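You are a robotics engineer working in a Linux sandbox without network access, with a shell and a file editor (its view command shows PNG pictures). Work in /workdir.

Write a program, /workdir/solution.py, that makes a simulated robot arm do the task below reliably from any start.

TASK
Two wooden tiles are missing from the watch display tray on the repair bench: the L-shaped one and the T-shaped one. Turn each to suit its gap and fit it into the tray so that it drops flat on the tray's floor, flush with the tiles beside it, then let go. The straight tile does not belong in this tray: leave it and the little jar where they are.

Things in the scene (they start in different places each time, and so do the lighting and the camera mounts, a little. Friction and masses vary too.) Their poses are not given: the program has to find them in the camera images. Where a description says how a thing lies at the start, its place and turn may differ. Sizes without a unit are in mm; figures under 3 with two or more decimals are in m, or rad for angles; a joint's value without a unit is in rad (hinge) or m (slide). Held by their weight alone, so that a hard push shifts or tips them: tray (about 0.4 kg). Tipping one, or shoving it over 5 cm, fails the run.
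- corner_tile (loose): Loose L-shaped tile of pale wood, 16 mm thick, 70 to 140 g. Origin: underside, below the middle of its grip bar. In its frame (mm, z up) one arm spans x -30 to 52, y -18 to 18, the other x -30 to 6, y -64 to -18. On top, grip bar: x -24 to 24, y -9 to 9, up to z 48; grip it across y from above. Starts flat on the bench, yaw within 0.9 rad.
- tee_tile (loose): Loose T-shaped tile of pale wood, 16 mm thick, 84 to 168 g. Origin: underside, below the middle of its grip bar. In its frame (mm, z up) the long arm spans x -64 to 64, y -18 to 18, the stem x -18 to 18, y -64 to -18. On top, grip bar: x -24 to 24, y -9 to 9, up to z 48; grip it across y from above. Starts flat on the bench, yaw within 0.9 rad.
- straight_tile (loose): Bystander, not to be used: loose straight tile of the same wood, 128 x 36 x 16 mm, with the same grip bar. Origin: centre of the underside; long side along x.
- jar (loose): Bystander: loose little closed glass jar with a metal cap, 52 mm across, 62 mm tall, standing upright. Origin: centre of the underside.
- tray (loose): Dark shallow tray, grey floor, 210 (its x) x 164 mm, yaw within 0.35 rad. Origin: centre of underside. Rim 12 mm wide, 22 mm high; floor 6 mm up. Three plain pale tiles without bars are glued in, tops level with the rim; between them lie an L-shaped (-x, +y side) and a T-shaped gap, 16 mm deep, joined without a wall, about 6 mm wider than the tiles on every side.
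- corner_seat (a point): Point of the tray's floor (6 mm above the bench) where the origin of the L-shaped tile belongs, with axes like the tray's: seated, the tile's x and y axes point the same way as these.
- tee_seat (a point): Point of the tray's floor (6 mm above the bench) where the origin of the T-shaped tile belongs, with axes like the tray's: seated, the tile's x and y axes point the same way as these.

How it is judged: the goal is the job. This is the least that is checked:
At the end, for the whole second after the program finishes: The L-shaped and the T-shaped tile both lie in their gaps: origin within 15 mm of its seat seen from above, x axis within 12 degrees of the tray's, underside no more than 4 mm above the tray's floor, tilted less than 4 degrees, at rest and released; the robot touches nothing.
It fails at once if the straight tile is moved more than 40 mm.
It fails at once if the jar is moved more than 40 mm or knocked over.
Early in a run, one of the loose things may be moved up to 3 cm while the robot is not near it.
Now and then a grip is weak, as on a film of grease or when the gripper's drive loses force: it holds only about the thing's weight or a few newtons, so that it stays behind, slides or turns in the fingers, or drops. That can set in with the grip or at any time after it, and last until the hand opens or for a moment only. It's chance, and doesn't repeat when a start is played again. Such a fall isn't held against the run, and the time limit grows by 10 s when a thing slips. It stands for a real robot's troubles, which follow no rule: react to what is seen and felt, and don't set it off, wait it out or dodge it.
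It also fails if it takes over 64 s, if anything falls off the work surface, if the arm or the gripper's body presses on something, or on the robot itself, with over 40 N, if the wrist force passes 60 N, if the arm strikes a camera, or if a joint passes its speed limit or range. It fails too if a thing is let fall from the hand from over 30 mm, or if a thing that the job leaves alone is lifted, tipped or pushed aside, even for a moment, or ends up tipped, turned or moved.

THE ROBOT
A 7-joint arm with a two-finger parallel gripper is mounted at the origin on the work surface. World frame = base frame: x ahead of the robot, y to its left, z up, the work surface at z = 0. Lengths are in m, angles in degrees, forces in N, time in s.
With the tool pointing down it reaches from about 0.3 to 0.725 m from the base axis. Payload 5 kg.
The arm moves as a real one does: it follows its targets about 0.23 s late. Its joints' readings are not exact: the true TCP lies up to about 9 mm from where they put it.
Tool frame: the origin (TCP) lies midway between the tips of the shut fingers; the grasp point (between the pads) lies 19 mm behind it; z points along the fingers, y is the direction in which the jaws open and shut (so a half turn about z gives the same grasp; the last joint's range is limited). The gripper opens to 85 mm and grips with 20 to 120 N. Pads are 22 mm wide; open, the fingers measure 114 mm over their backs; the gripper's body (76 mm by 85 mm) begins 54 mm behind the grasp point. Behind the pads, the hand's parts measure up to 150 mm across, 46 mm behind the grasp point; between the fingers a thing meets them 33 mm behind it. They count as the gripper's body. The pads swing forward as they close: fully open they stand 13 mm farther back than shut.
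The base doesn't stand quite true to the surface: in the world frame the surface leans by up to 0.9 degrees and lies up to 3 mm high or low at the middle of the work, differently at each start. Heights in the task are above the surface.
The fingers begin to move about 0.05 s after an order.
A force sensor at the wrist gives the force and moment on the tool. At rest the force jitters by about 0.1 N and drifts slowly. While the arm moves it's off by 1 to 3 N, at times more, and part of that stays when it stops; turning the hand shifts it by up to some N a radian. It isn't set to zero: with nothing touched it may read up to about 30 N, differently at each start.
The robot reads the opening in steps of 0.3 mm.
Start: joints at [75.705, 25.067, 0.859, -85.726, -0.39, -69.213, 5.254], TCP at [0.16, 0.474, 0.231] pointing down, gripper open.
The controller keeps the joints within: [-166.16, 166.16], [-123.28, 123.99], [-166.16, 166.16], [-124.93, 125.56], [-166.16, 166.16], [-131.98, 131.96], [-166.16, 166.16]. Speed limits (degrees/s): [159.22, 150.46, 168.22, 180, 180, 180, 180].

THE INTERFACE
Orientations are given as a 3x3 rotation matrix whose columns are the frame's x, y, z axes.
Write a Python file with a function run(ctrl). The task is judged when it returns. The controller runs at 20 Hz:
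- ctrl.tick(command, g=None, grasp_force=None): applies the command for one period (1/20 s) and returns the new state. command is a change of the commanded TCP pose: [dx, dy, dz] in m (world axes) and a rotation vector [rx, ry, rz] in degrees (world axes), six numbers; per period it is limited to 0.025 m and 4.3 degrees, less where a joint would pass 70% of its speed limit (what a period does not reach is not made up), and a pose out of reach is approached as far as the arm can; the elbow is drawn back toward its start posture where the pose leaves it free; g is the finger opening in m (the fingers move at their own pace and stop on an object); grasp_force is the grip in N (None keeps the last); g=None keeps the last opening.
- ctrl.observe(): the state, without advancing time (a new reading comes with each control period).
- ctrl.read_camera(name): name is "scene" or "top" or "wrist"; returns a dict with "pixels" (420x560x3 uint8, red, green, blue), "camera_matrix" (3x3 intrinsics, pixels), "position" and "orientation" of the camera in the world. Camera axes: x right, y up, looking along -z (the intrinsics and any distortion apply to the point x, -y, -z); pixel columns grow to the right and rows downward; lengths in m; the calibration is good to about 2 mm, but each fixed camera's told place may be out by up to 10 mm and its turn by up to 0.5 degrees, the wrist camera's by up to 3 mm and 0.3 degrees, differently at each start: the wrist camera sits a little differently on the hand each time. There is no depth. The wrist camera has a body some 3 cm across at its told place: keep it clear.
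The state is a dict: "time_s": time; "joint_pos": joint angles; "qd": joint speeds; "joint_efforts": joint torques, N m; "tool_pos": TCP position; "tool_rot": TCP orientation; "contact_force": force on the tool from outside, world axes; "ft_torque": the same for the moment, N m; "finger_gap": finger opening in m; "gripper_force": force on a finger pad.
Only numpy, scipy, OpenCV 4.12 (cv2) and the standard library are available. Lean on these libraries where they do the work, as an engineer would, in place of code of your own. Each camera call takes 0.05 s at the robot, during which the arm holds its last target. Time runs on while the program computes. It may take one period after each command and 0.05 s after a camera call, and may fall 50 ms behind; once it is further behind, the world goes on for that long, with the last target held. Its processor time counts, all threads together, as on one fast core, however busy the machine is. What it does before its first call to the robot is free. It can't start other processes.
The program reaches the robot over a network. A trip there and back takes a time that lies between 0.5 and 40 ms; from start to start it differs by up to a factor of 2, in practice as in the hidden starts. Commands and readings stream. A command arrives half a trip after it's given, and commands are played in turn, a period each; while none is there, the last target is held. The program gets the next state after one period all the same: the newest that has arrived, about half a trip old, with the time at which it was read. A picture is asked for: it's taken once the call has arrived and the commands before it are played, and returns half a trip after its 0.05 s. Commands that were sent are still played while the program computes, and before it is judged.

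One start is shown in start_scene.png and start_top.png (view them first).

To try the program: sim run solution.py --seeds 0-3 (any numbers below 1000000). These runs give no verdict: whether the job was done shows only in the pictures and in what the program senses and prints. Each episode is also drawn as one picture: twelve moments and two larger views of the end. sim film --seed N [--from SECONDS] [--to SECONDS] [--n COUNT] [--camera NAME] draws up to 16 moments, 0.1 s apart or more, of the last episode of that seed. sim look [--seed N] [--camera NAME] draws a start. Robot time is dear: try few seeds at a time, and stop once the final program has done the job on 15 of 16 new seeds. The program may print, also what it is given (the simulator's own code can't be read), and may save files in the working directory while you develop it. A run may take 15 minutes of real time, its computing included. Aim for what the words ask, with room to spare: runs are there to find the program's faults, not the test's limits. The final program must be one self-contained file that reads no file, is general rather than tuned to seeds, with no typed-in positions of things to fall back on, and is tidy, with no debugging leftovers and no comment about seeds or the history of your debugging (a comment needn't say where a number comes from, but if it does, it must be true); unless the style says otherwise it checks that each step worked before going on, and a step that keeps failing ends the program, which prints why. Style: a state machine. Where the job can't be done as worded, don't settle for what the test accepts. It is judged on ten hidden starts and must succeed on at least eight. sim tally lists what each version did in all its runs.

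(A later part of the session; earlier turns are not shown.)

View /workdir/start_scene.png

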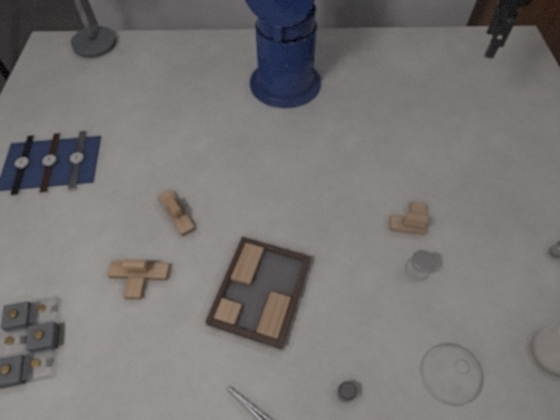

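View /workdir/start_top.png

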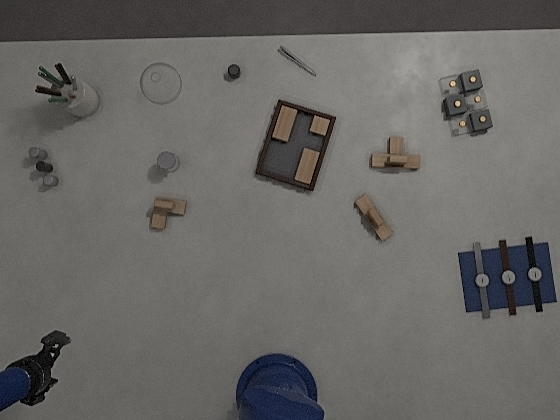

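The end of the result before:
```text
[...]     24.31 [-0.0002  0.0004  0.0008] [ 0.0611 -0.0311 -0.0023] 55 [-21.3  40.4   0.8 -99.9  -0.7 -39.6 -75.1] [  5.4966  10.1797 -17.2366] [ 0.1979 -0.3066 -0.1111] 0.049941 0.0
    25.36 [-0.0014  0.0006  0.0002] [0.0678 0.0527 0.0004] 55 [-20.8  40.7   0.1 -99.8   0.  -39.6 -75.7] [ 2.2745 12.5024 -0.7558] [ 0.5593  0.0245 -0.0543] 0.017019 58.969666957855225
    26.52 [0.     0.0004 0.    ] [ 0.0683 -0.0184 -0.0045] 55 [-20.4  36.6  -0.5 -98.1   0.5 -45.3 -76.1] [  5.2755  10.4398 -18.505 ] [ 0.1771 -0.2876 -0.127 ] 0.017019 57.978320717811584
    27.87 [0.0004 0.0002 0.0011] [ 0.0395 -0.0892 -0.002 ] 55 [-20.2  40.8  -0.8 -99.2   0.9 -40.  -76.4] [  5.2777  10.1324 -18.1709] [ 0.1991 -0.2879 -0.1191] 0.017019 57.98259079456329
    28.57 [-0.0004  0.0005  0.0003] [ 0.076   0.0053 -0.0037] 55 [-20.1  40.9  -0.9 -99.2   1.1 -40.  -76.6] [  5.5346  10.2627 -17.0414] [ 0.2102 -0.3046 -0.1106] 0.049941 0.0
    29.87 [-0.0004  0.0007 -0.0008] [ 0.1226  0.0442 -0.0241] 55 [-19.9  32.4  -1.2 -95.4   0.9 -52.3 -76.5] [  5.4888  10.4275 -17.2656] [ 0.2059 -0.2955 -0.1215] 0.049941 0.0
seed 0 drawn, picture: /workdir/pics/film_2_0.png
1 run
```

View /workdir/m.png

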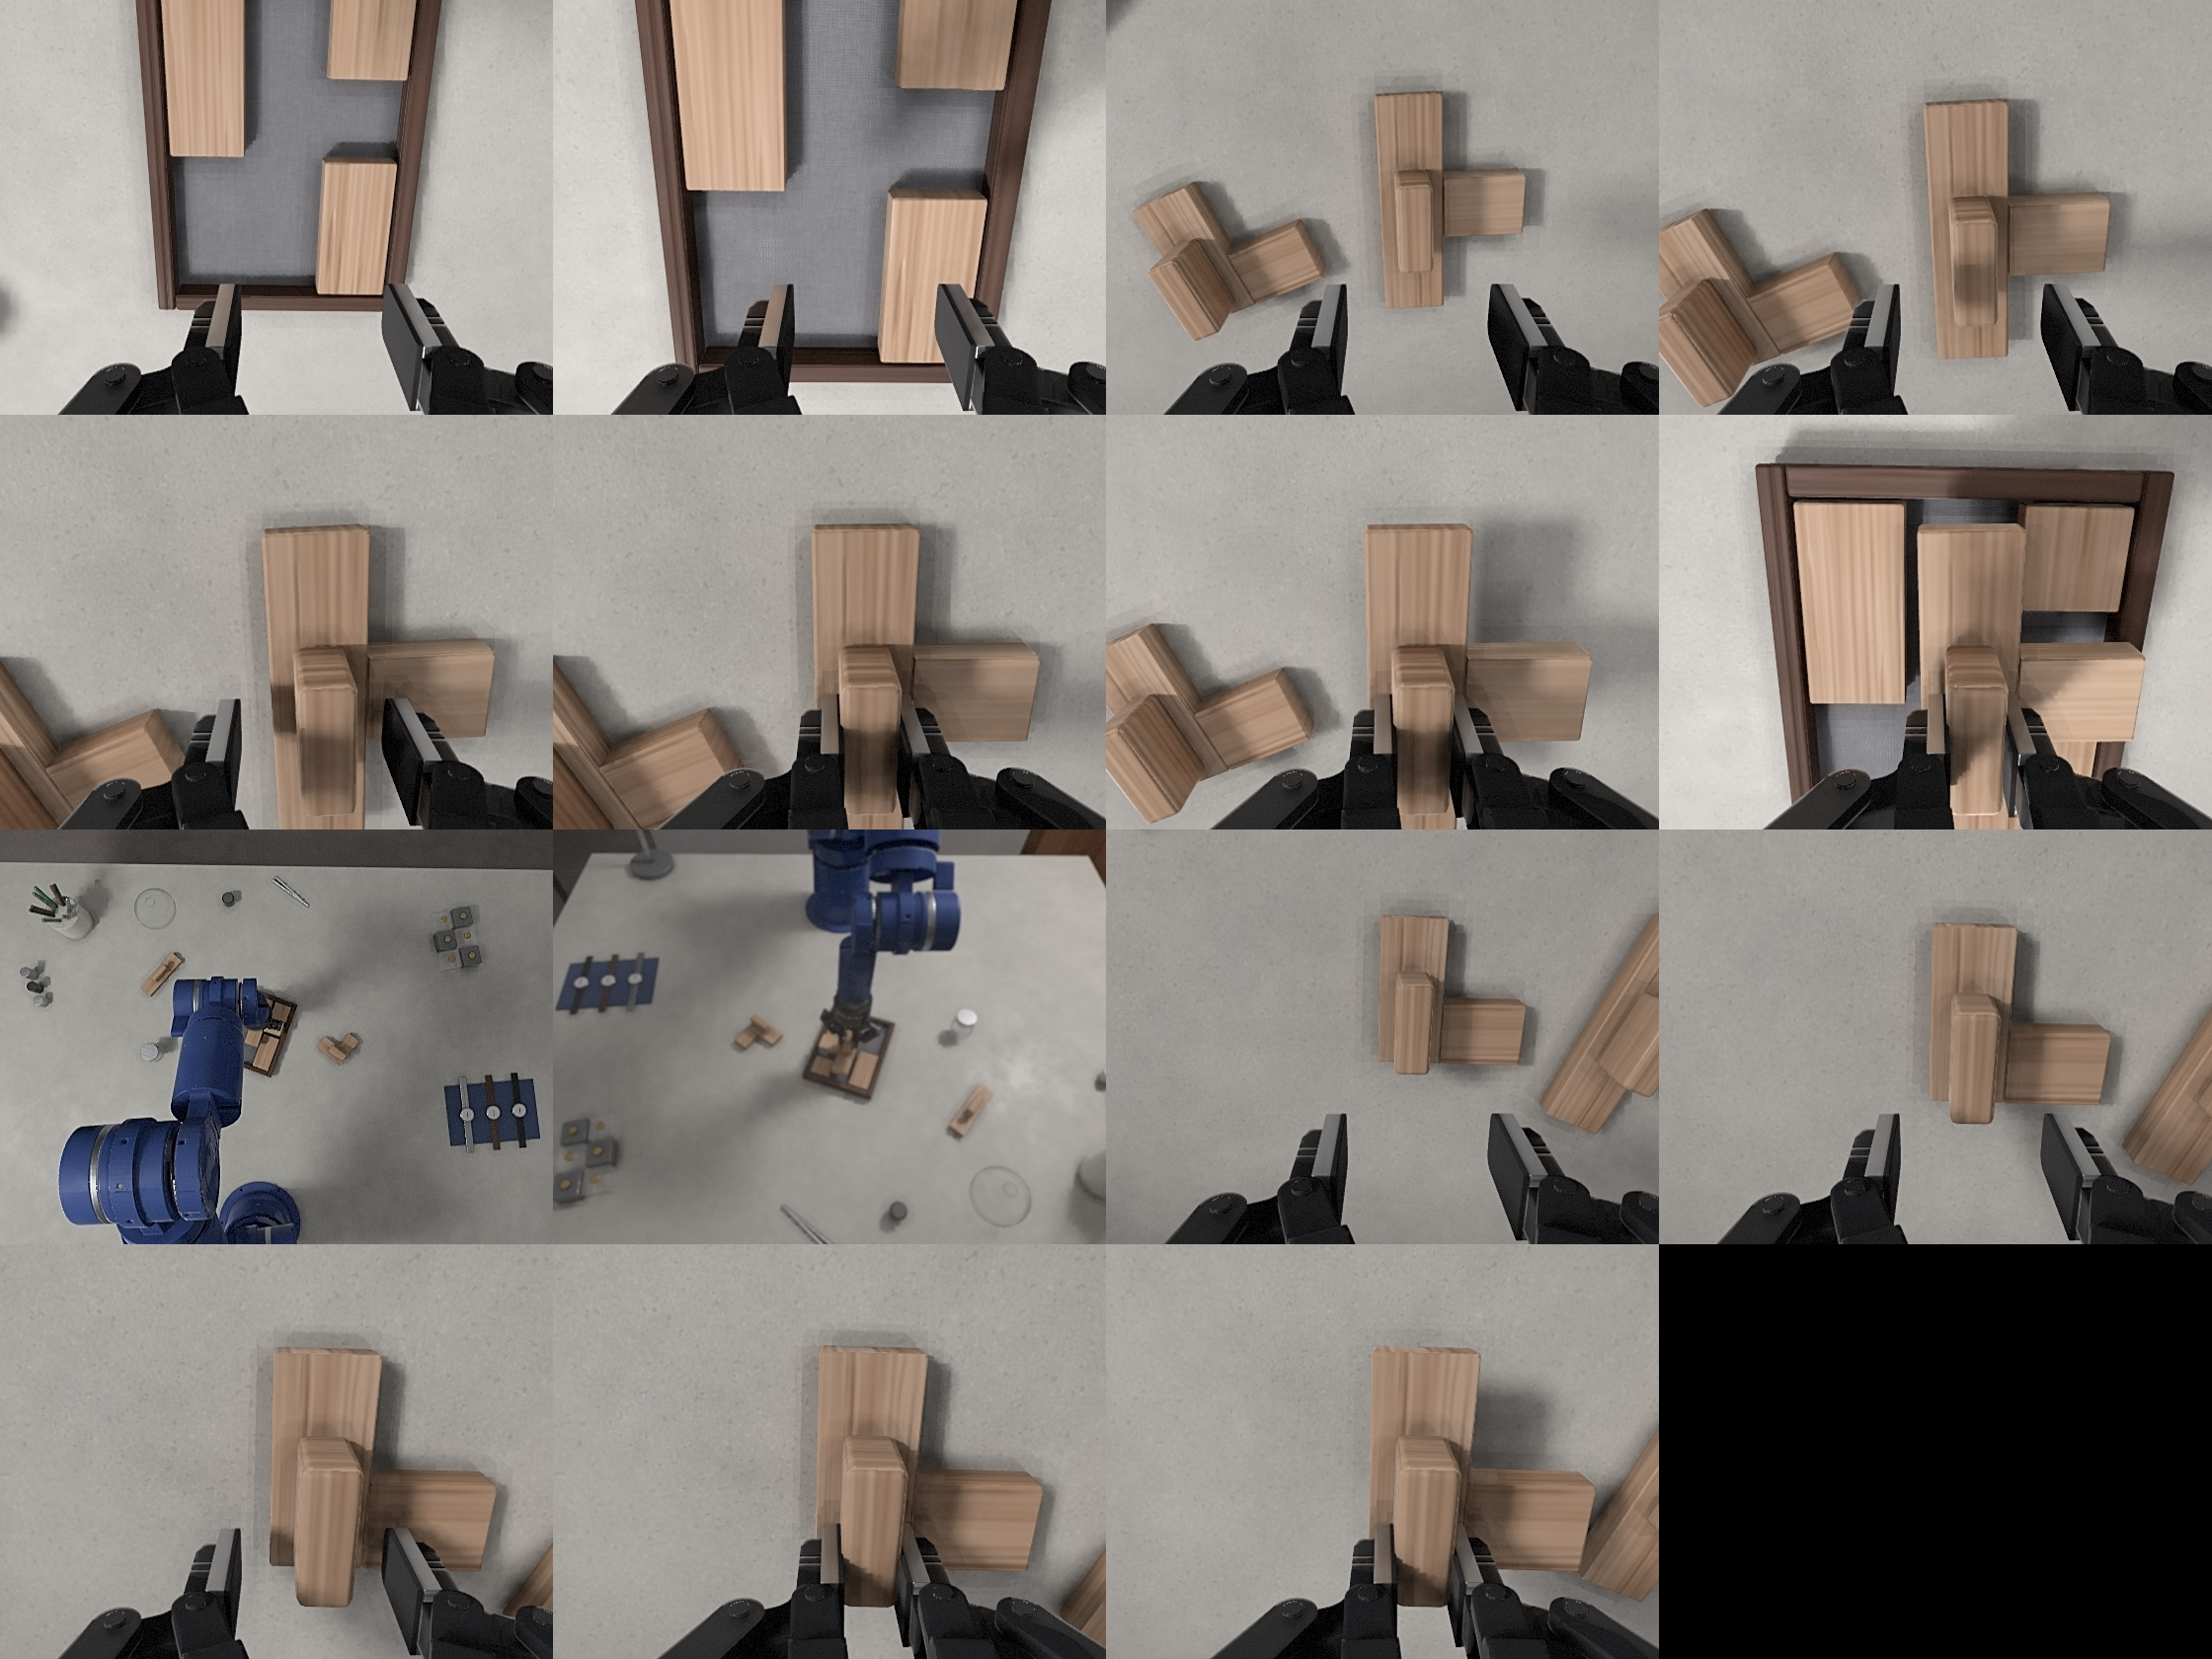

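```bash
cd /workdir; cat > v2.py <<'E'
import pickle,cv2,numpy as np
np.set_printoptions(precision=4,suppress=True,linewidth=150)
o,l=pickle.load(open('d/p1.pkl','rb'))
for s,p in l:
    if 8.2<s['time_s']<11.8: print(round(s['time_s'],2),round(p[2]*1e3,1),(s['tool_pos']*1e3).round(1),s['contact_force'].round(1),round(s['finger_gap']*1e3,1),round(s['gripper_force'],1),abs(s['qd']).max().round(1))
for n,c,s in o:
    if n=='wrist': print(s['tool_rot'].T@(c['position']-s['tool_pos']))
rows=[]
for i in (1,8,15):
    im=o[i][1]['pixels'];f=np.log(cv2.GaussianBlur(im.astype(np.float32),(0,0),1)+4)
    b=f[...,2]>np.percentile(f[...,2],90); w=np.median(f[b],0);print(w-w[2]);f-=w
    g=lambda a:cv2.cvtColor(np.clip(a*300+60,0,255).astype(np.uint8),cv2.COLOR_GRAY2BGR)
    rows.append(np.hstack([im[...,::-1],g(f[...,0]-f[...,2]),g(2*(f[...,1]-f[...,2]))]))
cv2.imwrite('m.png',np.vstack(rows))
E
python3 v2.py
```

View /workdir/m.png

```text
8.24 70.0 [ 550.5 -285.9   71.6] [  5.7  10.1 -16.9] 49.9 0.0 0.5
8.34 69.6 [ 550.5 -285.9   71.6] [  5.6  10.2 -16.8] 49.9 0.0 0.6
8.39 68.4 [ 550.4 -285.8   71.4] [  5.6   9.9 -16.9] 49.9 0.0 0.5
8.44 66.5 [ 550.3 -285.8   71. ] [  5.4  10.1 -17.1] 49.9 0.0 0.9
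8.49 63.8 [ 550.3 -285.8   70.4] [  5.9  10.1 -17.1] 49.9 0.0 1.5
8.54 60.7 [ 550.6 -285.8   69.6] [  5.9  10.2 -17. ] 49.9 0.0 2.4
8.59 57.0 [ 550.7 -285.9   68.5] [  5.9  10.  -17.1] 49.9 0.0 3.5
8.64 53.1 [ 550.7 -285.9   66.7] [  5.6   9.5 -17. ] 49.9 0.0 4.8
8.69 49.0 [ 550.5 -285.9   64.3] [  5.6  10.  -16.9] 49.9 0.0 6.0
8.74 44.9 [ 550.4 -285.8   61.4] [  6.1   9.9 -16.7] 49.9 0.0 6.8
8.79 41.0 [ 550.3 -285.7   58. ] [  6.3  10.1 -17.1] 49.9 0.0 7.5
8.84 37.3 [ 550.2 -285.6   54.3] [  5.6  10.1 -17.2] 49.9 0.0 7.9
8.89 34.2 [ 550.1 -285.5   50.4] [  5.6   9.7 -17.1] 49.9 0.0 8.1
8.94 31.5 [ 550.  -285.4   46.4] [  5.5   9.7 -17.3] 49.9 0.0 7.9
8.99 29.6 [ 549.9 -285.3   42.6] [  5.6   9.6 -16.7] 49.9 0.0 7.5
9.04 28.4 [ 549.8 -285.1   39.1] [  5.6   9.9 -17. ] 49.9 0.0 6.9
9.09 28.0 [ 549.8 -285.1   36. ] [  5.3   9.8 -17. ] 49.9 0.0 6.0
9.14 28.0 [ 549.7 -285.    33.4] [  6.   10.3 -17. ] 49.9 0.0 4.9
9.19 28.0 [ 549.7 -285.    31.5] [  5.8   9.6 -17.3] 49.9 0.0 3.5
9.24 28.0 [ 549.7 -285.1   30.2] [  5.7  10.1 -17.4] 49.9 0.0 2.4
9.29 28.0 [ 549.8 -285.2   29.5] [  6.1  10.  -17.5] 49.9 0.0 1.7
9.34 28.0 [ 550.  -285.3   29.2] [  6.   10.2 -17.3] 49.9 0.0 1.1
9.39 28.0 [ 550.2 -285.5   29.2] [  5.6  10.3 -17. ] 49.9 0.0 0.7
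9.44 28.0 [ 550.3 -285.6   29.2] [  5.7  10.1 -16.7] 49.9 0.0 0.5
9.49 28.0 [ 550.3 -285.7   29.2] [  5.7  10.  -17.2] 49.9 0.0 0.4
9.54 28.0 [ 550.3 -285.8   29.2] [  5.9  10.1 -17.3] 49.9 0.0 0.3
9.59 28.0 [ 550.2 -285.9   29. ] [  6.   10.  -17.1] 49.9 0.0 0.4
9.69 28.0 [ 550.  -285.9   28.8] [  6.   10.2 -17.2] 49.9 0.0 0.4
9.74 28.0 [ 549.9 -286.    28.6] [  5.4  10.  -17.2] 44.1 0.0 0.4
9.79 28.0 [ 549.8 -286.    28.5] [  5.7  10.1 -17.4] 36.8 0.0 0.3
9.84 28.0 [ 549.7 -286.    28.5] [  5.9   9.8 -17.1] 29.3 0.0 0.3
9.89 28.0 [ 549.7 -286.    28.4] [  6.1   8.3 -16.7] 21.8 0.4 1.3
9.94 28.0 [ 549.9 -285.9   28.6] [ 7.3 11.5  2.2] 17.0 60.6 1.3
9.99 28.0 [ 549.9 -286.    28.6] [ 8.3 11.3  2. ] 17.0 60.6 0.4
10.04 28.0 [ 549.9 -285.9   28.6] [ 9.4  9.7 -0.2] 17.0 60.3 0.3
10.09 28.0 [ 549.8 -285.9   28.6] [ 9.4  9.  -1.6] 17.0 60.1 0.4
10.14 28.0 [ 549.8 -285.9   28.6] [ 9.2  9.2 -2.6] 17.0 60.1 0.4
10.19 28.0 [ 549.7 -285.9   28.6] [ 9.5  9.4 -3.1] 17.0 60.0 0.5
10.24 28.0 [ 549.7 -285.9   28.6] [ 8.7  9.3 -3.2] 17.0 59.8 0.4
10.29 28.0 [ 549.7 -285.9   28.6] [ 9.   9.  -4.4] 17.0 59.7 0.3
10.34 28.0 [ 549.6 -285.9   28.6] [ 8.8  9.1 -5.2] 17.0 59.6 0.2
10.39 28.0 [ 549.6 -285.9   28.6] [ 8.7  9.2 -6.2] 17.0 59.5 0.2
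10.44 28.0 [ 549.5 -285.9   28.6] [ 8.4  9.3 -6.2] 17.0 59.4 0.3
10.49 28.0 [ 549.5 -285.9   28.6] [ 7.7  9.1 -6.8] 17.0 59.4 0.5
10.54 28.0 [ 549.5 -285.8   28.6] [ 8.3  9.3 -7.5] 17.0 59.3 0.3
10.59 28.0 [ 549.4 -285.8   28.6] [ 8.2  9.3 -8. ] 17.0 59.2 0.3
10.64 28.0 [ 549.4 -285.8   28.6] [ 7.7  9.  -8.9] 17.0 59.1 0.4
10.75 28.7 [ 549.3 -285.8   28.6] [ 7.1  9.4 -9.7] 17.0 58.9 1.3
10.8 30.8 [ 549.3 -285.8   28.6] [  7.2   9.3 -10.3] 17.0 59.0 0.2
10.85 34.2 [ 549.3 -285.8   28.6] [  7.3   9.1 -10.7] 17.0 58.9 0.3
10.9 38.5 [ 549.3 -285.8   28.6] [  7.3   8.8 -10.4] 17.0 58.8 0.3
10.95 43.6 [ 549.3 -285.7   28.6] [  6.8   8.2 -10. ] 17.0 58.9 0.4
11.0 49.0 [ 549.3 -285.7   28.6] [ 6.2  7.7 -9. ] 17.0 59.1 0.4
11.05 54.4 [ 548.5 -285.1   28.8] [  7.5   9.6 -15.9] 17.0 58.2 7.3
11.1 59.5 [ 546.2 -283.9   30.3] [  5.4   9.8 -19.8] 17.0 58.3 12.9
11.15 63.8 [ 545.1 -283.6   34.1] [  4.8  10.5 -20.1] 17.0 58.3 11.9
11.2 67.2 [ 545.8 -284.2   40. ] [  5.   10.7 -19.6] 17.0 58.3 11.4
11.25 69.3 [ 547.2 -285.2   47.1] [  5.9  10.3 -18.5] 17.0 58.3 11.1
11.3 70.0 [ 548.7 -286.2   54.3] [  5.6   9.5 -17.8] 17.0 58.3 10.5
11.35 70.0 [ 549.8 -286.9   60.5] [  5.6   9.9 -17.8] 17.0 58.3 8.6
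11.4 70.0 [ 550.3 -287.3   65.1] [  5.9   9.7 -17.9] 17.0 58.3 6.3
11.45 70.0 [ 550.4 -287.5   68.1] [  5.8   9.9 -18.4] 17.0 58.3 4.3
11.5 70.0 [ 550.2 -287.4   69.5] [  5.8  10.1 -18.8] 17.0 58.3 3.3
11.55 70.0 [ 549.8 -287.2   69.9] [  6.1  10.3 -18.4] 17.0 58.3 2.3
11.6 70.0 [ 549.4 -287.    70. ] [  5.6  10.1 -18.6] 17.0 58.3 1.6
11.65 70.0 [ 549.2 -286.9   70. ] [  5.7  10.1 -18.4] 17.0 58.3 0.9
11.7 70.0 [ 549.3 -286.6   70.1] [  5.7   9.8 -18.8] 17.0 58.3 1.3
11.75 70.0 [ 549.7 -286.    70.1] [  6.    9.6 -18.5] 17.0 58.3 1.2
[ 0.0831 -0.0116 -0.142 ]
[ 0.0836 -0.0117 -0.1421]
[ 0.0835 -0.0117 -0.1415]
[ 0.0835 -0.0116 -0.1415]
[ 0.0836 -0.0116 -0.1417]
[ 0.0836 -0.0116 -0.1415]
[ 0.0832 -0.0115 -0.1415]
[ 0.0836 -0.0116 -0.1414]
[ 0.0836 -0.0114 -0.1415]
[ 0.0836 -0.0114 -0.1419]
[ 0.0836 -0.0115 -0.1417]
[ 0.0835 -0.0116 -0.1415]
[ 0.0835 -0.0116 -0.1415]
[0.0435 0.0233 0.    ]
[0.0433 0.0227 0.    ]
[0.0479 0.0257 0.    ]
```

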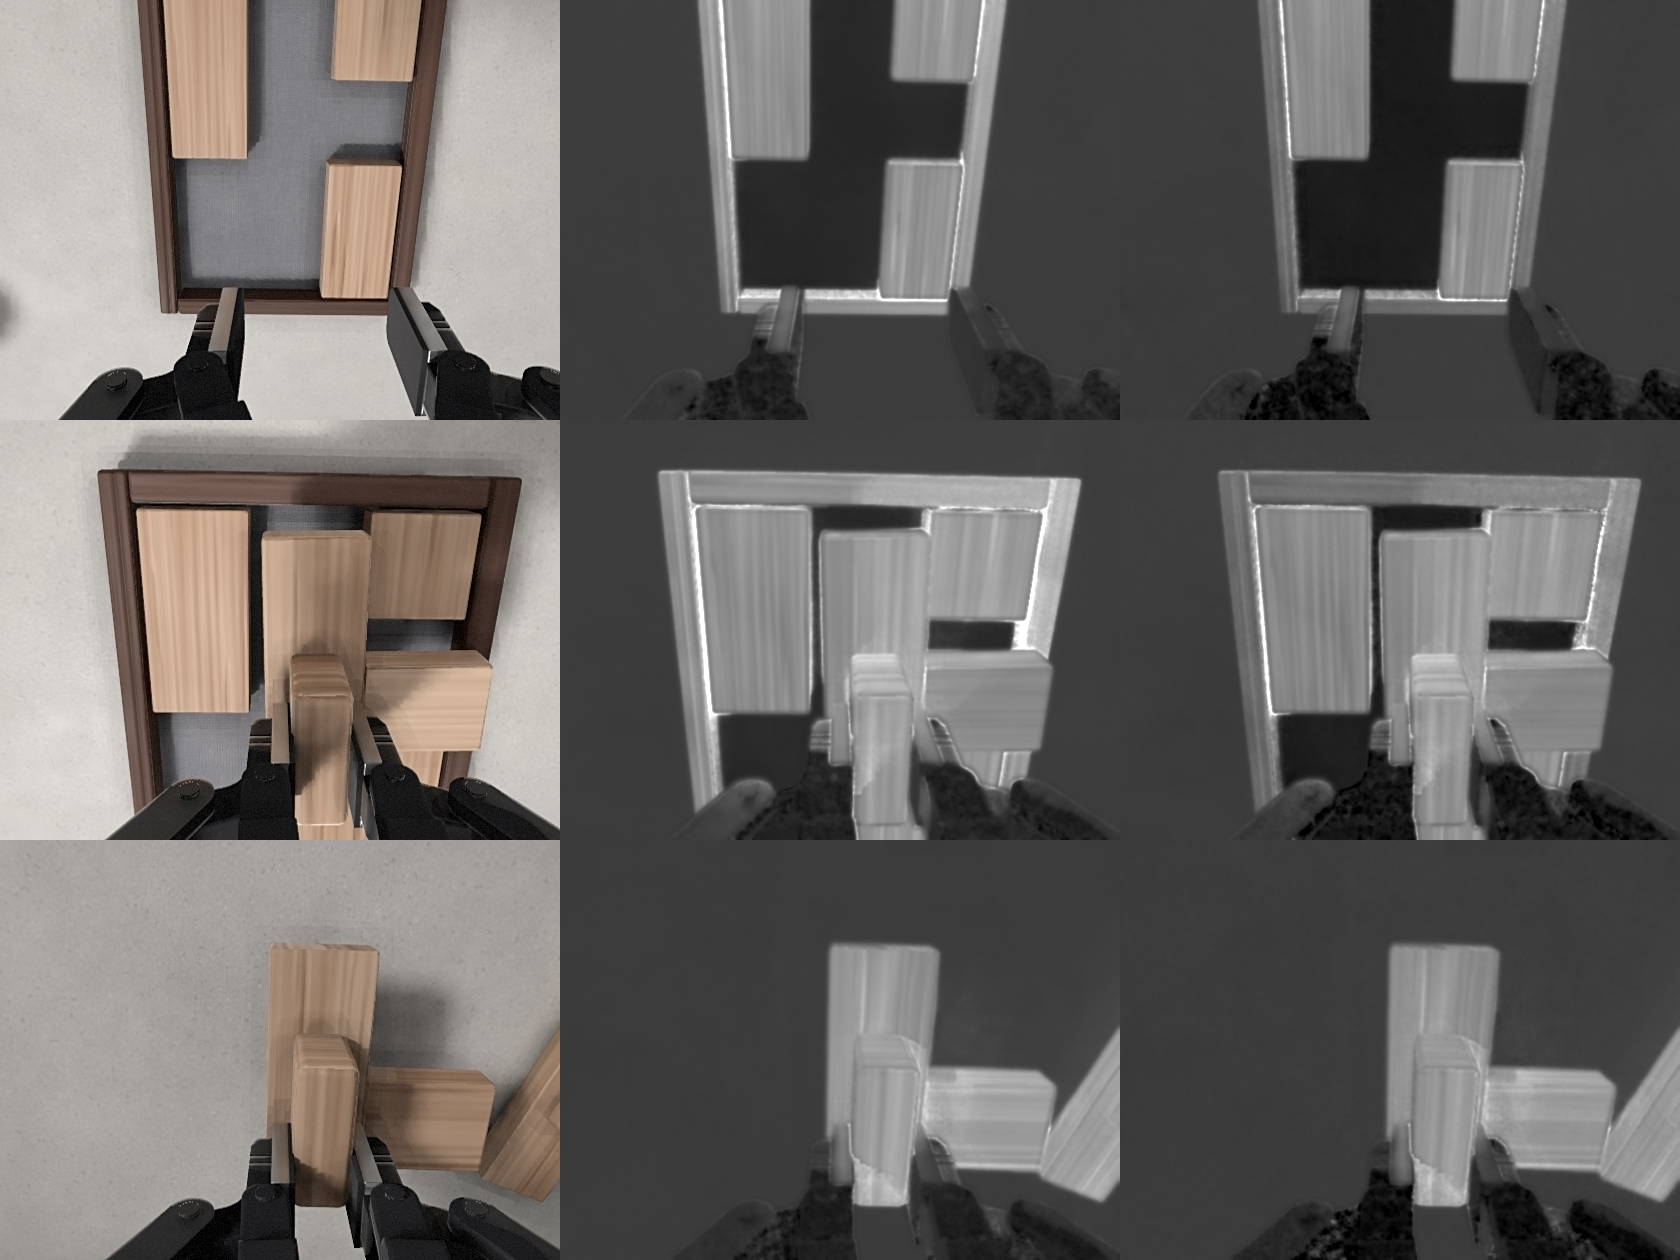

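```bash
cd /workdir; cat > a_perception.py <<'E'
"""Fit the L-shaped and the T-shaped tile into the watch display tray.

The top camera tells roughly where things lie. All fine work uses the wrist camera: box
models of tile and tray are fitted to the edges in its pictures, so that the errors of the
arm and of the camera mount cancel between the held tile and its gap.

Poses are 4x4 matrices, lengths are in m and angles in degrees.
"""
import itertools
from dataclasses import dataclass

import cv2
import numpy as np
from scipy.optimize import least_squares
from scipy.spatial import cKDTree
from scipy.spatial.transform import Rotation

MM = 0.001


# ---------------------------------------------------------------------------- geometry

def pose(x=0.0, y=0.0, z=0.0, yaw=0.0):
    return shift([x, y, z, 0.0, 0.0, yaw])


def shift(delta):
    """The pose given by a translation and a rotation vector."""
    T = np.eye(4)
    T[:3, :3] = cv2.Rodrigues(np.radians(delta[3:]))[0]
    T[:3, 3] = delta[:3]
    return T


def difference(start, end):
    """Translation and rotation vector from one pose to another, in world axes."""
    turn = Rotation.from_matrix(end[:3, :3] @ start[:3, :3].T).as_rotvec(degrees=True)
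    return np.r_[end[:3, 3] - start[:3, 3], turn]


def relative(frame, T):
    return np.linalg.inv(frame) @ T


def apply(T, points):
    return points @ T[:3, :3].T + T[:3, 3]


def yaw_of(T):
    return np.degrees(np.arctan2(T[1, 0], T[0, 0]))


def bearing_of(T):
    return np.degrees(np.arctan2(T[1, 3], T[0, 3]))


def tilt_of(T):
    return np.degrees(np.arccos(np.clip(T[2, 2], -1, 1)))


def level(T, z):
    """The pose laid flat at height z."""
    return pose(T[0, 3], T[1, 3], z, yaw_of(T))


def wrap(angle):
    return (angle + 180) % 360 - 180


# ------------------------------------------------------------------------------ models

GREY, WOOD, RIM, HAND = range(4)


class Model:
    """A rigid thing made of boxes, each (material, x0, x1, y0, y1, z0, z1) in mm."""

    def __init__(self, name, boxes, top=0.0):
        self.name = name
        self.top = top * MM
        boxes = np.array(boxes, float)
        self.material = boxes[:, 0].astype(int)
        spans = np.sort(boxes[:, 1:].reshape(-1, 3, 2)) * MM
        self.low, self.high = spans[..., 0], spans[..., 1]
        self.corners = np.array([list(itertools.product(*span)) for span in spans])
        self.radius = np.linalg.norm(self.corners[..., :2], axis=-1).max()

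    def outline(self, eye):
        """Points and directions along the edges that bound each box as seen from eye."""
        points, directions = [], []
        for low, high in zip(self.low, self.high):
            facing = np.array([eye < low, eye > high])
            for axis, i, j in itertools.product(range(3), (0, 1), (0, 1)):
                a, b = (axis + 1) % 3, (axis + 2) % 3
                if facing[i, a] != facing[j, b]:
                    count = max(1, int(22 * (high - low)[axis] / self.radius))
                    edge = low + (high - low) * (np.arange(count)[:, None] + 0.5) / count
                    edge[:, a], edge[:, b] = (low, high)[i][a], (low, high)[j][b]
                    points.append(edge)
                    directions += [axis] * count
        return np.vstack(points), np.eye(3)[directions]

    def cast(self, eye, rays):
        """Distance to, and material of, the first box that each ray meets."""
        enter, leave = 0.0, np.inf
        for axis in range(3):
            inverse = 1 / (rays[:, axis] + 1e-12)
            a = np.outer(self.low[:, axis] - eye[axis], inverse)
            b = np.outer(self.high[:, axis] - eye[axis], inverse)
            enter = np.maximum(enter, np.minimum(a, b))
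            leave = np.minimum(leave, np.maximum(a, b))
        enter[enter >= leave] = np.inf
        return enter.min(0), self.material[enter.argmin(0)]

    def template(self, yaw, cell):
        """Plan view: +1 on wood, -1 on grey parts and on a margin around the thing."""
        margin = int(round(12 * MM / cell))
        half = int(self.radius / cell) + margin + 1
        grid = np.arange(-half, half + 1) * cell
        u, v = pose(yaw=-yaw)[:2, :2] @ np.reshape(np.meshgrid(grid, grid, indexing="ij"), (2, -1))
        inside = ((u >= self.low[:, :1]) & (u < self.high[:, :1]) &
                  (v >= self.low[:, 1:2]) & (v < self.high[:, 1:2]))
        inside = inside.reshape(-1, grid.size, grid.size).astype(np.float32)
        around = cv2.dilate(inside.max(0), np.ones((2 * margin + 1,) * 2))
        return 2 * inside[self.material != GREY].max(0) - around


BAR = (WOOD, -24, 24, -9, 9, 16, 48)
CORNER = Model("L tile", [(WOOD, -30, 52, -18, 18, 0, 16), (WOOD, -30, 6, -64, -18, 0, 16), BAR], 16)
TEE = Model("T tile", [(WOOD, -64, 64, -18, 18, 0, 16), (WOOD, -18, 18, -64, -18, 0, 16), BAR], 16)
STRAIGHT = Model("straight tile", [(WOOD, -64, 64, -18, 18, 0, 16), BAR], 16)
TRAY = Model("tray", [
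    (GREY, -93, 93, -70, 70, 0, 6),
    (RIM, -105, 105, 70, 82, 0, 22), (RIM, -105, 105, -82, -70, 0, 22),
    (RIM, 93, 105, -70, 70, 0, 22), (RIM, -105, -93, -70, 70, 0, 22),
    (WOOD, 1, 93, 24, 70, 6, 22), (WOOD, 47, 93, -70, -24, 6, 22), (WOOD, -93, -1, -70, -24, 6, 22),
], 22)
# The tray is a grid of 4 x 3 cells, 46 mm apart; these are the seats in its frame.
SEATS = {CORNER: pose(-57 * MM, 46 * MM, 6 * MM), TEE: pose(23 * MM, 0, 6 * MM)}


def fingers(gap):
    """Boxes in the tool frame that cover the fingers as the wrist camera sees them."""
    y = gap / MM / 2
    return Model("fingers", [box for side in (-1, 1) for box in (
        (HAND, -14, 14, side * (y - 2), side * (y + 19), -45, 3),
        (HAND, -22, 22, side * (y - 2), side * (y + 50), -90, -36))])


# ------------------------------------------------------------------------------ vision

WOOD_WARMTH = 0.17      # log(red / blue) over the bench's that divides wood from grey things


class View:
    """One picture with its camera. A scene is a dict from model to pose."""

    def __init__(self, shot, hand):
        self.pixels = shot["pixels"]
        self.eye = np.array(shot["position"])
        self.matrix = shot["camera_matrix"] @ np.diag([1, -1, -1]) @ np.transpose(shot["orientation"])
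        self.hand = hand
        colour = cv2.log(cv2.GaussianBlur(self.pixels.astype(np.float32), (0, 0), 0.9) + 4)
        some = colour[::6, ::6].reshape(-1, 3)
        bench = np.median(some[some[:, 2] >= np.percentile(some[:, 2], 80)], axis=0)
        self.light = colour[..., 1] - bench[1]
        self.warmth = colour[..., 0] - colour[..., 2] - (bench[0] - bench[2])

    def project(self, points):
        q = (points - self.eye) @ self.matrix.T
        return q[..., :2] / np.maximum(q[..., 2:], 0.01)

    def cast(self, pixels, scene):
        """Distance and material that the scene predicts at the pixels."""
        rays = np.c_[pixels, np.ones(len(pixels))] @ np.linalg.inv(self.matrix).T
        rays /= np.linalg.norm(rays, axis=1, keepdims=True)
        nearest, material = np.full(len(rays), np.inf), np.full(len(rays), GREY)
        for model, T in {**scene, **self.hand}.items():
            distance, kind = model.cast(apply(np.linalg.inv(T), self.eye), rays @ T[:3, :3])
            material = np.where(distance < nearest, kind, material)
            nearest = np.minimum(nearest, distance)
        return nearest, material

    def mask(self, scene, material):
        """The pixels that the scene's boxes of one material cover."""
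        mask = np.zeros(self.light.shape, np.uint8)
        for model, T in scene.items():
            for box in self.project(apply(T, model.corners[model.material == material])):
                cv2.fillConvexPoly(mask, cv2.convexHull(np.round(box).astype(np.int32)), 1)
        return cv2.dilate(mask, np.ones((3, 3))) > 0

    def evidence(self, others):
        """Per pixel: +1 for wood that the other things don't explain, -1 for none, else 0."""
        wood = np.clip((self.warmth - WOOD_WARMTH) * 10, -1, 1)
        pale = np.clip((self.light + 0.8) * 5, -1, 1)
        wood = np.where(self.mask(others, RIM), np.minimum(wood, pale), wood)
        wood = np.where(self.mask(others, WOOD), np.minimum(wood, 0), wood)
        wood[self.mask(self.hand, HAND)] = 0
        return wood


def sample(image, pixels):
    return cv2.remap(image, pixels.astype(np.float32), None, cv2.INTER_LINEAR)


def search(views, model, others, centre, reach, yaws, heights=(0.0,), cell=3 * MM):
    """Match the model's plan view around centre; gives the best (score, pose) per height."""
    border = int(model.radius / cell) + 4
    axes = [c + cell * np.arange(-n, n + 1)
            for c, n in zip(centre, (np.broadcast_to(reach, 2) / cell).astype(int) + border)]
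    x, y = np.meshgrid(*axes, indexing="ij")
    inner = np.s_[border:-border, border:-border]
    evidence = [view.evidence(others) for view in views]
    templates = [model.template(yaw, cell) for yaw in yaws]
    results = []
    for z in heights:
        plane = np.dstack([x, y, np.full_like(x, z + 0.75 * model.top)])
        plan = np.mean([sample(e, view.project(plane)) for e, view in zip(evidence, views)], axis=0)
        scores = np.array([cv2.filter2D(plan, -1, t)[inner] / np.abs(t).sum() for t in templates])
        k, i, j = np.unravel_index(scores.argmax(), scores.shape)
        results.append((scores[k, i, j], pose(x[inner][i, j], y[inner][i, j], z, yaws[k])))
    return results


def find_edges(view, model, T, others, reach):
    """Look for the model's visible edges within reach pixels of where the pose puts them.

    Returns for each edge point its place on the model, its normal in the picture, the pixel
    at which it was found, and how distinct it is there, from 0 to 1.
    """
    points, directions = model.outline(apply(np.linalg.inv(T), view.eye))
    pixels = view.project(apply(T, points))
    normals = (view.project(apply(T, points + MM * directions)) - pixels)[:, ::-1] * [1, -1]
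    normals /= np.linalg.norm(normals, axis=1, keepdims=True) + 1e-9
    probes = pixels + np.array([-2.0, 0.0, 2.0])[:, None, None] * normals
    depth, material = view.cast(probes.reshape(-1, 2), {**others, model: T})
    depth = depth.reshape(3, -1) - np.linalg.norm(apply(T, points) - view.eye, axis=1)
    before, _, after = material.reshape(3, -1)

    # Wood meets grey in a step of colour, and a loose tile meets the rim in a step of light.
    colour_step = (after != GREY) * 1 - (before != GREY)
    light_step = ((before == RIM) * 1 - (after == RIM)) * (colour_step == 0) * (model is not TRAY)
    size = np.array(view.light.shape[::-1])
    keep = (((colour_step != 0) | (light_step != 0)) & (depth[1] > -MM) &
            (depth.min(0) > -12 * MM) & (before != HAND) & (after != HAND) &
            np.all((pixels > reach + 2) & (pixels < size - reach - 3), axis=1))
    points, pixels, normals = points[keep], pixels[keep], normals[keep]
    if not keep.any():
        return points, normals, pixels, np.zeros(0)

    steps = np.arange(-reach - 1, reach + 1.1, 0.5)
    lines = pixels[:, None] + steps[:, None] * normals[:, None]
    profile = (colour_step[keep, None] * np.clip(sample(view.warmth, lines), -0.1, 0.4) +
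               light_step[keep, None] * 0.5 * np.maximum(sample(view.light, lines), -1.3))
    slope = np.maximum(profile[:, 4:] - profile[:, :-4], 0)
    steps = steps[2:-2]
    peak = (slope * (1 - 0.4 * np.abs(steps) / reach)).argmax(1)
    weight = slope ** 2 * (np.abs(steps - steps[peak, None]) <= 1.5) + 1e-12
    offset = weight @ steps / weight.sum(1)
    distinct = np.clip((slope[np.arange(len(peak)), peak] - 0.03) / 0.05, 0, 1)
    return points, normals, pixels + offset[:, None] * normals, distinct


@dataclass
class Fit:
    pose: np.ndarray
    quality: float      # the share of the predicted edges that are seen in their place


def refine(views, model, others, guess, spread, reaches=(14, 8, 4, 3)):
    """Fit a pose to the edges; spread is the guess's doubt along and about its own axes."""
    spread = np.array(spread) * [MM, MM, MM, 1, 1, 1]
    change = np.zeros(6)

    def misses(change, edges):
        T = guess @ shift(change * spread)
        return np.concatenate([((view.project(apply(T, points)) - found) * normals).sum(1)
                               for view, (points, normals, found, _) in zip(views, edges)])

    def residuals(change, edges, distinct, limit):
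        return np.r_[distinct * limit * np.tanh(misses(change, edges) / limit), 2 * change]

    for reach in reaches:
        edges = [find_edges(view, model, guess @ shift(change * spread), others, reach)
                 for view in views]
        distinct = np.concatenate([edge[3] for edge in edges])
        change = least_squares(residuals, change, args=(edges, distinct, reach / 2),
                               ftol=1e-3, max_nfev=8).x
    seen = distinct * (np.abs(misses(change, edges)) < 1.5)
    return Fit(guess @ shift(change * spread), seen.sum() / max(len(seen), 30))
E
cat > viz.py <<'E'
import cv2,numpy as np
np.set_printoptions(precision=1,suppress=True,linewidth=150)
def six(S,T):
    return np.r_[T[:3,3]*1e3,S.Rotation.from_matrix(T[:3,:3]).as_euler('xyz',degrees=True)]
def draw(S,v,scene,which=None):
    im=cv2.resize(v.pixels[...,::-1],None,fx=1.25,fy=1.25)
    m=cv2.resize(v.mask(v.hand,S.HAND).astype(np.uint8),None,fx=1.25,fy=1.25)
    cv2.drawContours(im,cv2.findContours(m,0,1)[0],-1,(255,128,0))
    for mo in which or scene:
        T=scene[mo];o={k:t for k,t in scene.items() if k is not mo}
        for q in v.project(S.apply(T,mo.outline(S.apply(np.linalg.inv(T),v.eye))[0])): cv2.circle(im,tuple(np.round(q*1.25).astype(int).tolist()),1,(255,0,0),-1)
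        p,n,f,d=S.find_edges(v,mo,T,o,3);q=v.project(S.apply(T,p))
        for a,b,c in zip(q,f,d): cv2.circle(im,tuple(np.round(a*1.25).astype(int).tolist()),2,(0,255,0) if c>.5 and np.linalg.norm(a-b)<1.5 else (0,0,255),-1)
    return im
def mont(im,n=3):
    im=im+[im[0]*0]*(-len(im)%n);cv2.imwrite('m.png',np.vstack([np.hstack(im[i:i+n]) for i in range(0,len(im),n)]))
E
cat > t1.py <<'E'
import pickle,time,a_perception as S
from a_perception import *
from viz import *
cv2.setNumThreads(1)
o,l=pickle.load(open('d/p1.pkl','rb'))
def tool(s):
    T=np.eye(4);T[:3,:3]=s['tool_rot'];T[:3,3]=s['tool_pos'];return T
V=[View(c,{fingers(s['finger_gap']):tool(s)}) for n,c,s in o]
sc={};ims=[]
for m in (TRAY,TEE,STRAIGHT,CORNER):
    t=time.time()
    (s,T),=search(V[:1],m,sc,(.52,0),(.25,.5),np.arange(-30,31,5) if m is TRAY else np.arange(-180,180,10),cell=.005);t1=time.time()
    f=refine(V[:1],m,sc,T,(10,10,1,.3,.3,8),(4,3));sc[m]=f.pose;print(m.name,s,six(S,T),six(S,f.pose),f.quality,t1-t,time.time()-t1)
ims.append(draw(S,V[0],sc))
for i,m in ((1,TRAY),(2,TRAY),(3,TEE),(4,TEE),(5,TEE),(6,TEE),(7,TEE),(8,TRAY),(8,TEE),(11,CORNER),(12,CORNER),(13,CORNER),(14,CORNER),(15,CORNER)):
    t=time.time();H=tool(o[i][2])
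    if i==8: sc[TEE]=H@grip
    if i==11: sc[TEE]=keep
    ot={k:v for k,v in sc.items() if k is not m}
    if i in(7,8,15) and m is not TRAY: T=H@grip;s=0
    else: (s,T),=search([V[i]],m,ot,sc[m][:2,3],.05,yaw_of(sc[m])+np.arange(-12,13,4))
    t1=time.time();f=refine([V[i]],m,ot,T,(10,10,8,1,1,8));sc[m]=f.pose
    if m is not TRAY: grip=relative(H,f.pose)
    if i==6: keep=f.pose
    print(i,m.name,round(s,2),six(S,f.pose),round(f.quality,2),six(S,np.diag([1,-1,-1,1])@grip) if m is not TRAY else '',round(t1-t,3),round(time.time()-t1,3))
    if i in(1,2,3,7,8,11,15): ims.append(draw(S,V[i],sc,[m]))
mont(ims)
E
OMP_NUM_THREADS=1 python3 t1.py
```

View /workdir/m.png

```text
tray 0.81838316 [510.  20.   0.   0.   0. -20.] [512.8  18.1  -0.2  -0.    0.  -19.8] 0.8046731378555299 0.04528093338012695 0.013538599014282227
T tile 0.7845358 [ 550. -285.    0.    0.    0.   30.] [ 550.8 -288.6    0.     0.     0.    31.8] 0.9704135704098396 0.12726640701293945 0.009660959243774414
straight tile 0.7889783 [665. 280.   0.   0.   0. -40.] [667.  277.8   0.    0.    0.  -40.3] 0.9801756531000138 0.12867093086242676 0.010635852813720703
L tile 0.78426594 [ 445. -210.    0.    0.    0.   50.] [ 444.1 -215.9   -0.    -0.    -0.    52.1] 0.9742151806255183 0.1301112174987793 0.011391401290893555
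1 tray 0.69 [513.5  17.8   4.7   0.7  -0.8 -19.2] 0.82  0.024 0.026
2 tray 0.54 [513.2  17.7   5.    0.7  -0.8 -19.1] 0.79  0.022 0.025
3 T tile 0.9 [ 551.7 -291.1    3.5   -0.2   -0.1   32.5] 0.98 [  -2.2   -5.5 -117.3   -0.2    0.     2.4] 0.013 0.02
4 T tile 0.83 [ 551.6 -291.1    3.2   -0.4    0.    32.5] 0.96 [ -1.8  -4.9 -68.3  -0.4   0.1   2.5] 0.013 0.023
5 T tile 0.69 [ 551.4 -290.4    5.1   -0.3   -0.5   32.7] 0.93 [ -1.1  -4.5 -23.8  -0.3  -0.5   2.7] 0.013 0.021
6 T tile 0.52 [ 549.5 -286.4    6.3    0.2   -0.4   30.3] 0.93 [ -0.2  -0.6 -22.4   0.2  -0.4   0.3] 0.012 0.02
7 T tile 0 [ 549.9 -286.3   46.2   -0.    -0.4   30.4] 0.97 [ -0.9  -0.9 -23.9  -0.   -0.4   0.3] 0.0 0.018
8 tray 0.31 [513.7  17.3   5.   -0.2  -0.3 -19.2] 0.82  0.023 0.027
8 T tile 0 [534.2   8.7  49.   -0.6  -0.6 -17.9] 0.9 [  0.4   0.3 -22.4  -0.5  -0.5   0.2] 0.0 0.02
11 L tile 0.86 [ 456.7 -205.2    4.1   -0.5    0.5   53.3] 0.95 [  13.6   -5.  -116.9   -0.5    0.5   -1.7] 0.014 0.019
12 L tile 0.77 [ 456.5 -205.4    3.6   -1.1    0.5   53.3] 0.93 [ 13.3  -4.7 -67.5  -1.1   0.6  -1.7] 0.013 0.02
13 L tile 0.66 [ 456.5 -205.4    3.3   -1.4    0.2   53.3] 0.91 [ 13.4  -5.1 -25.3  -1.5   0.2  -1.7] 0.012 0.02
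14 L tile 0.63 [ 453.  -202.8    5.2   -0.2   -0.    53.2] 0.92 [ 14.1  -1.7 -23.   -0.3  -0.   -1.8] 0.013 0.024
15 L tile 0 [ 454.5 -203.4   45.6   -0.7    0.    53.3] 0.93 [ 13.8  -1.9 -24.5  -0.8   0.1  -1.7] 0.0 0.023
```

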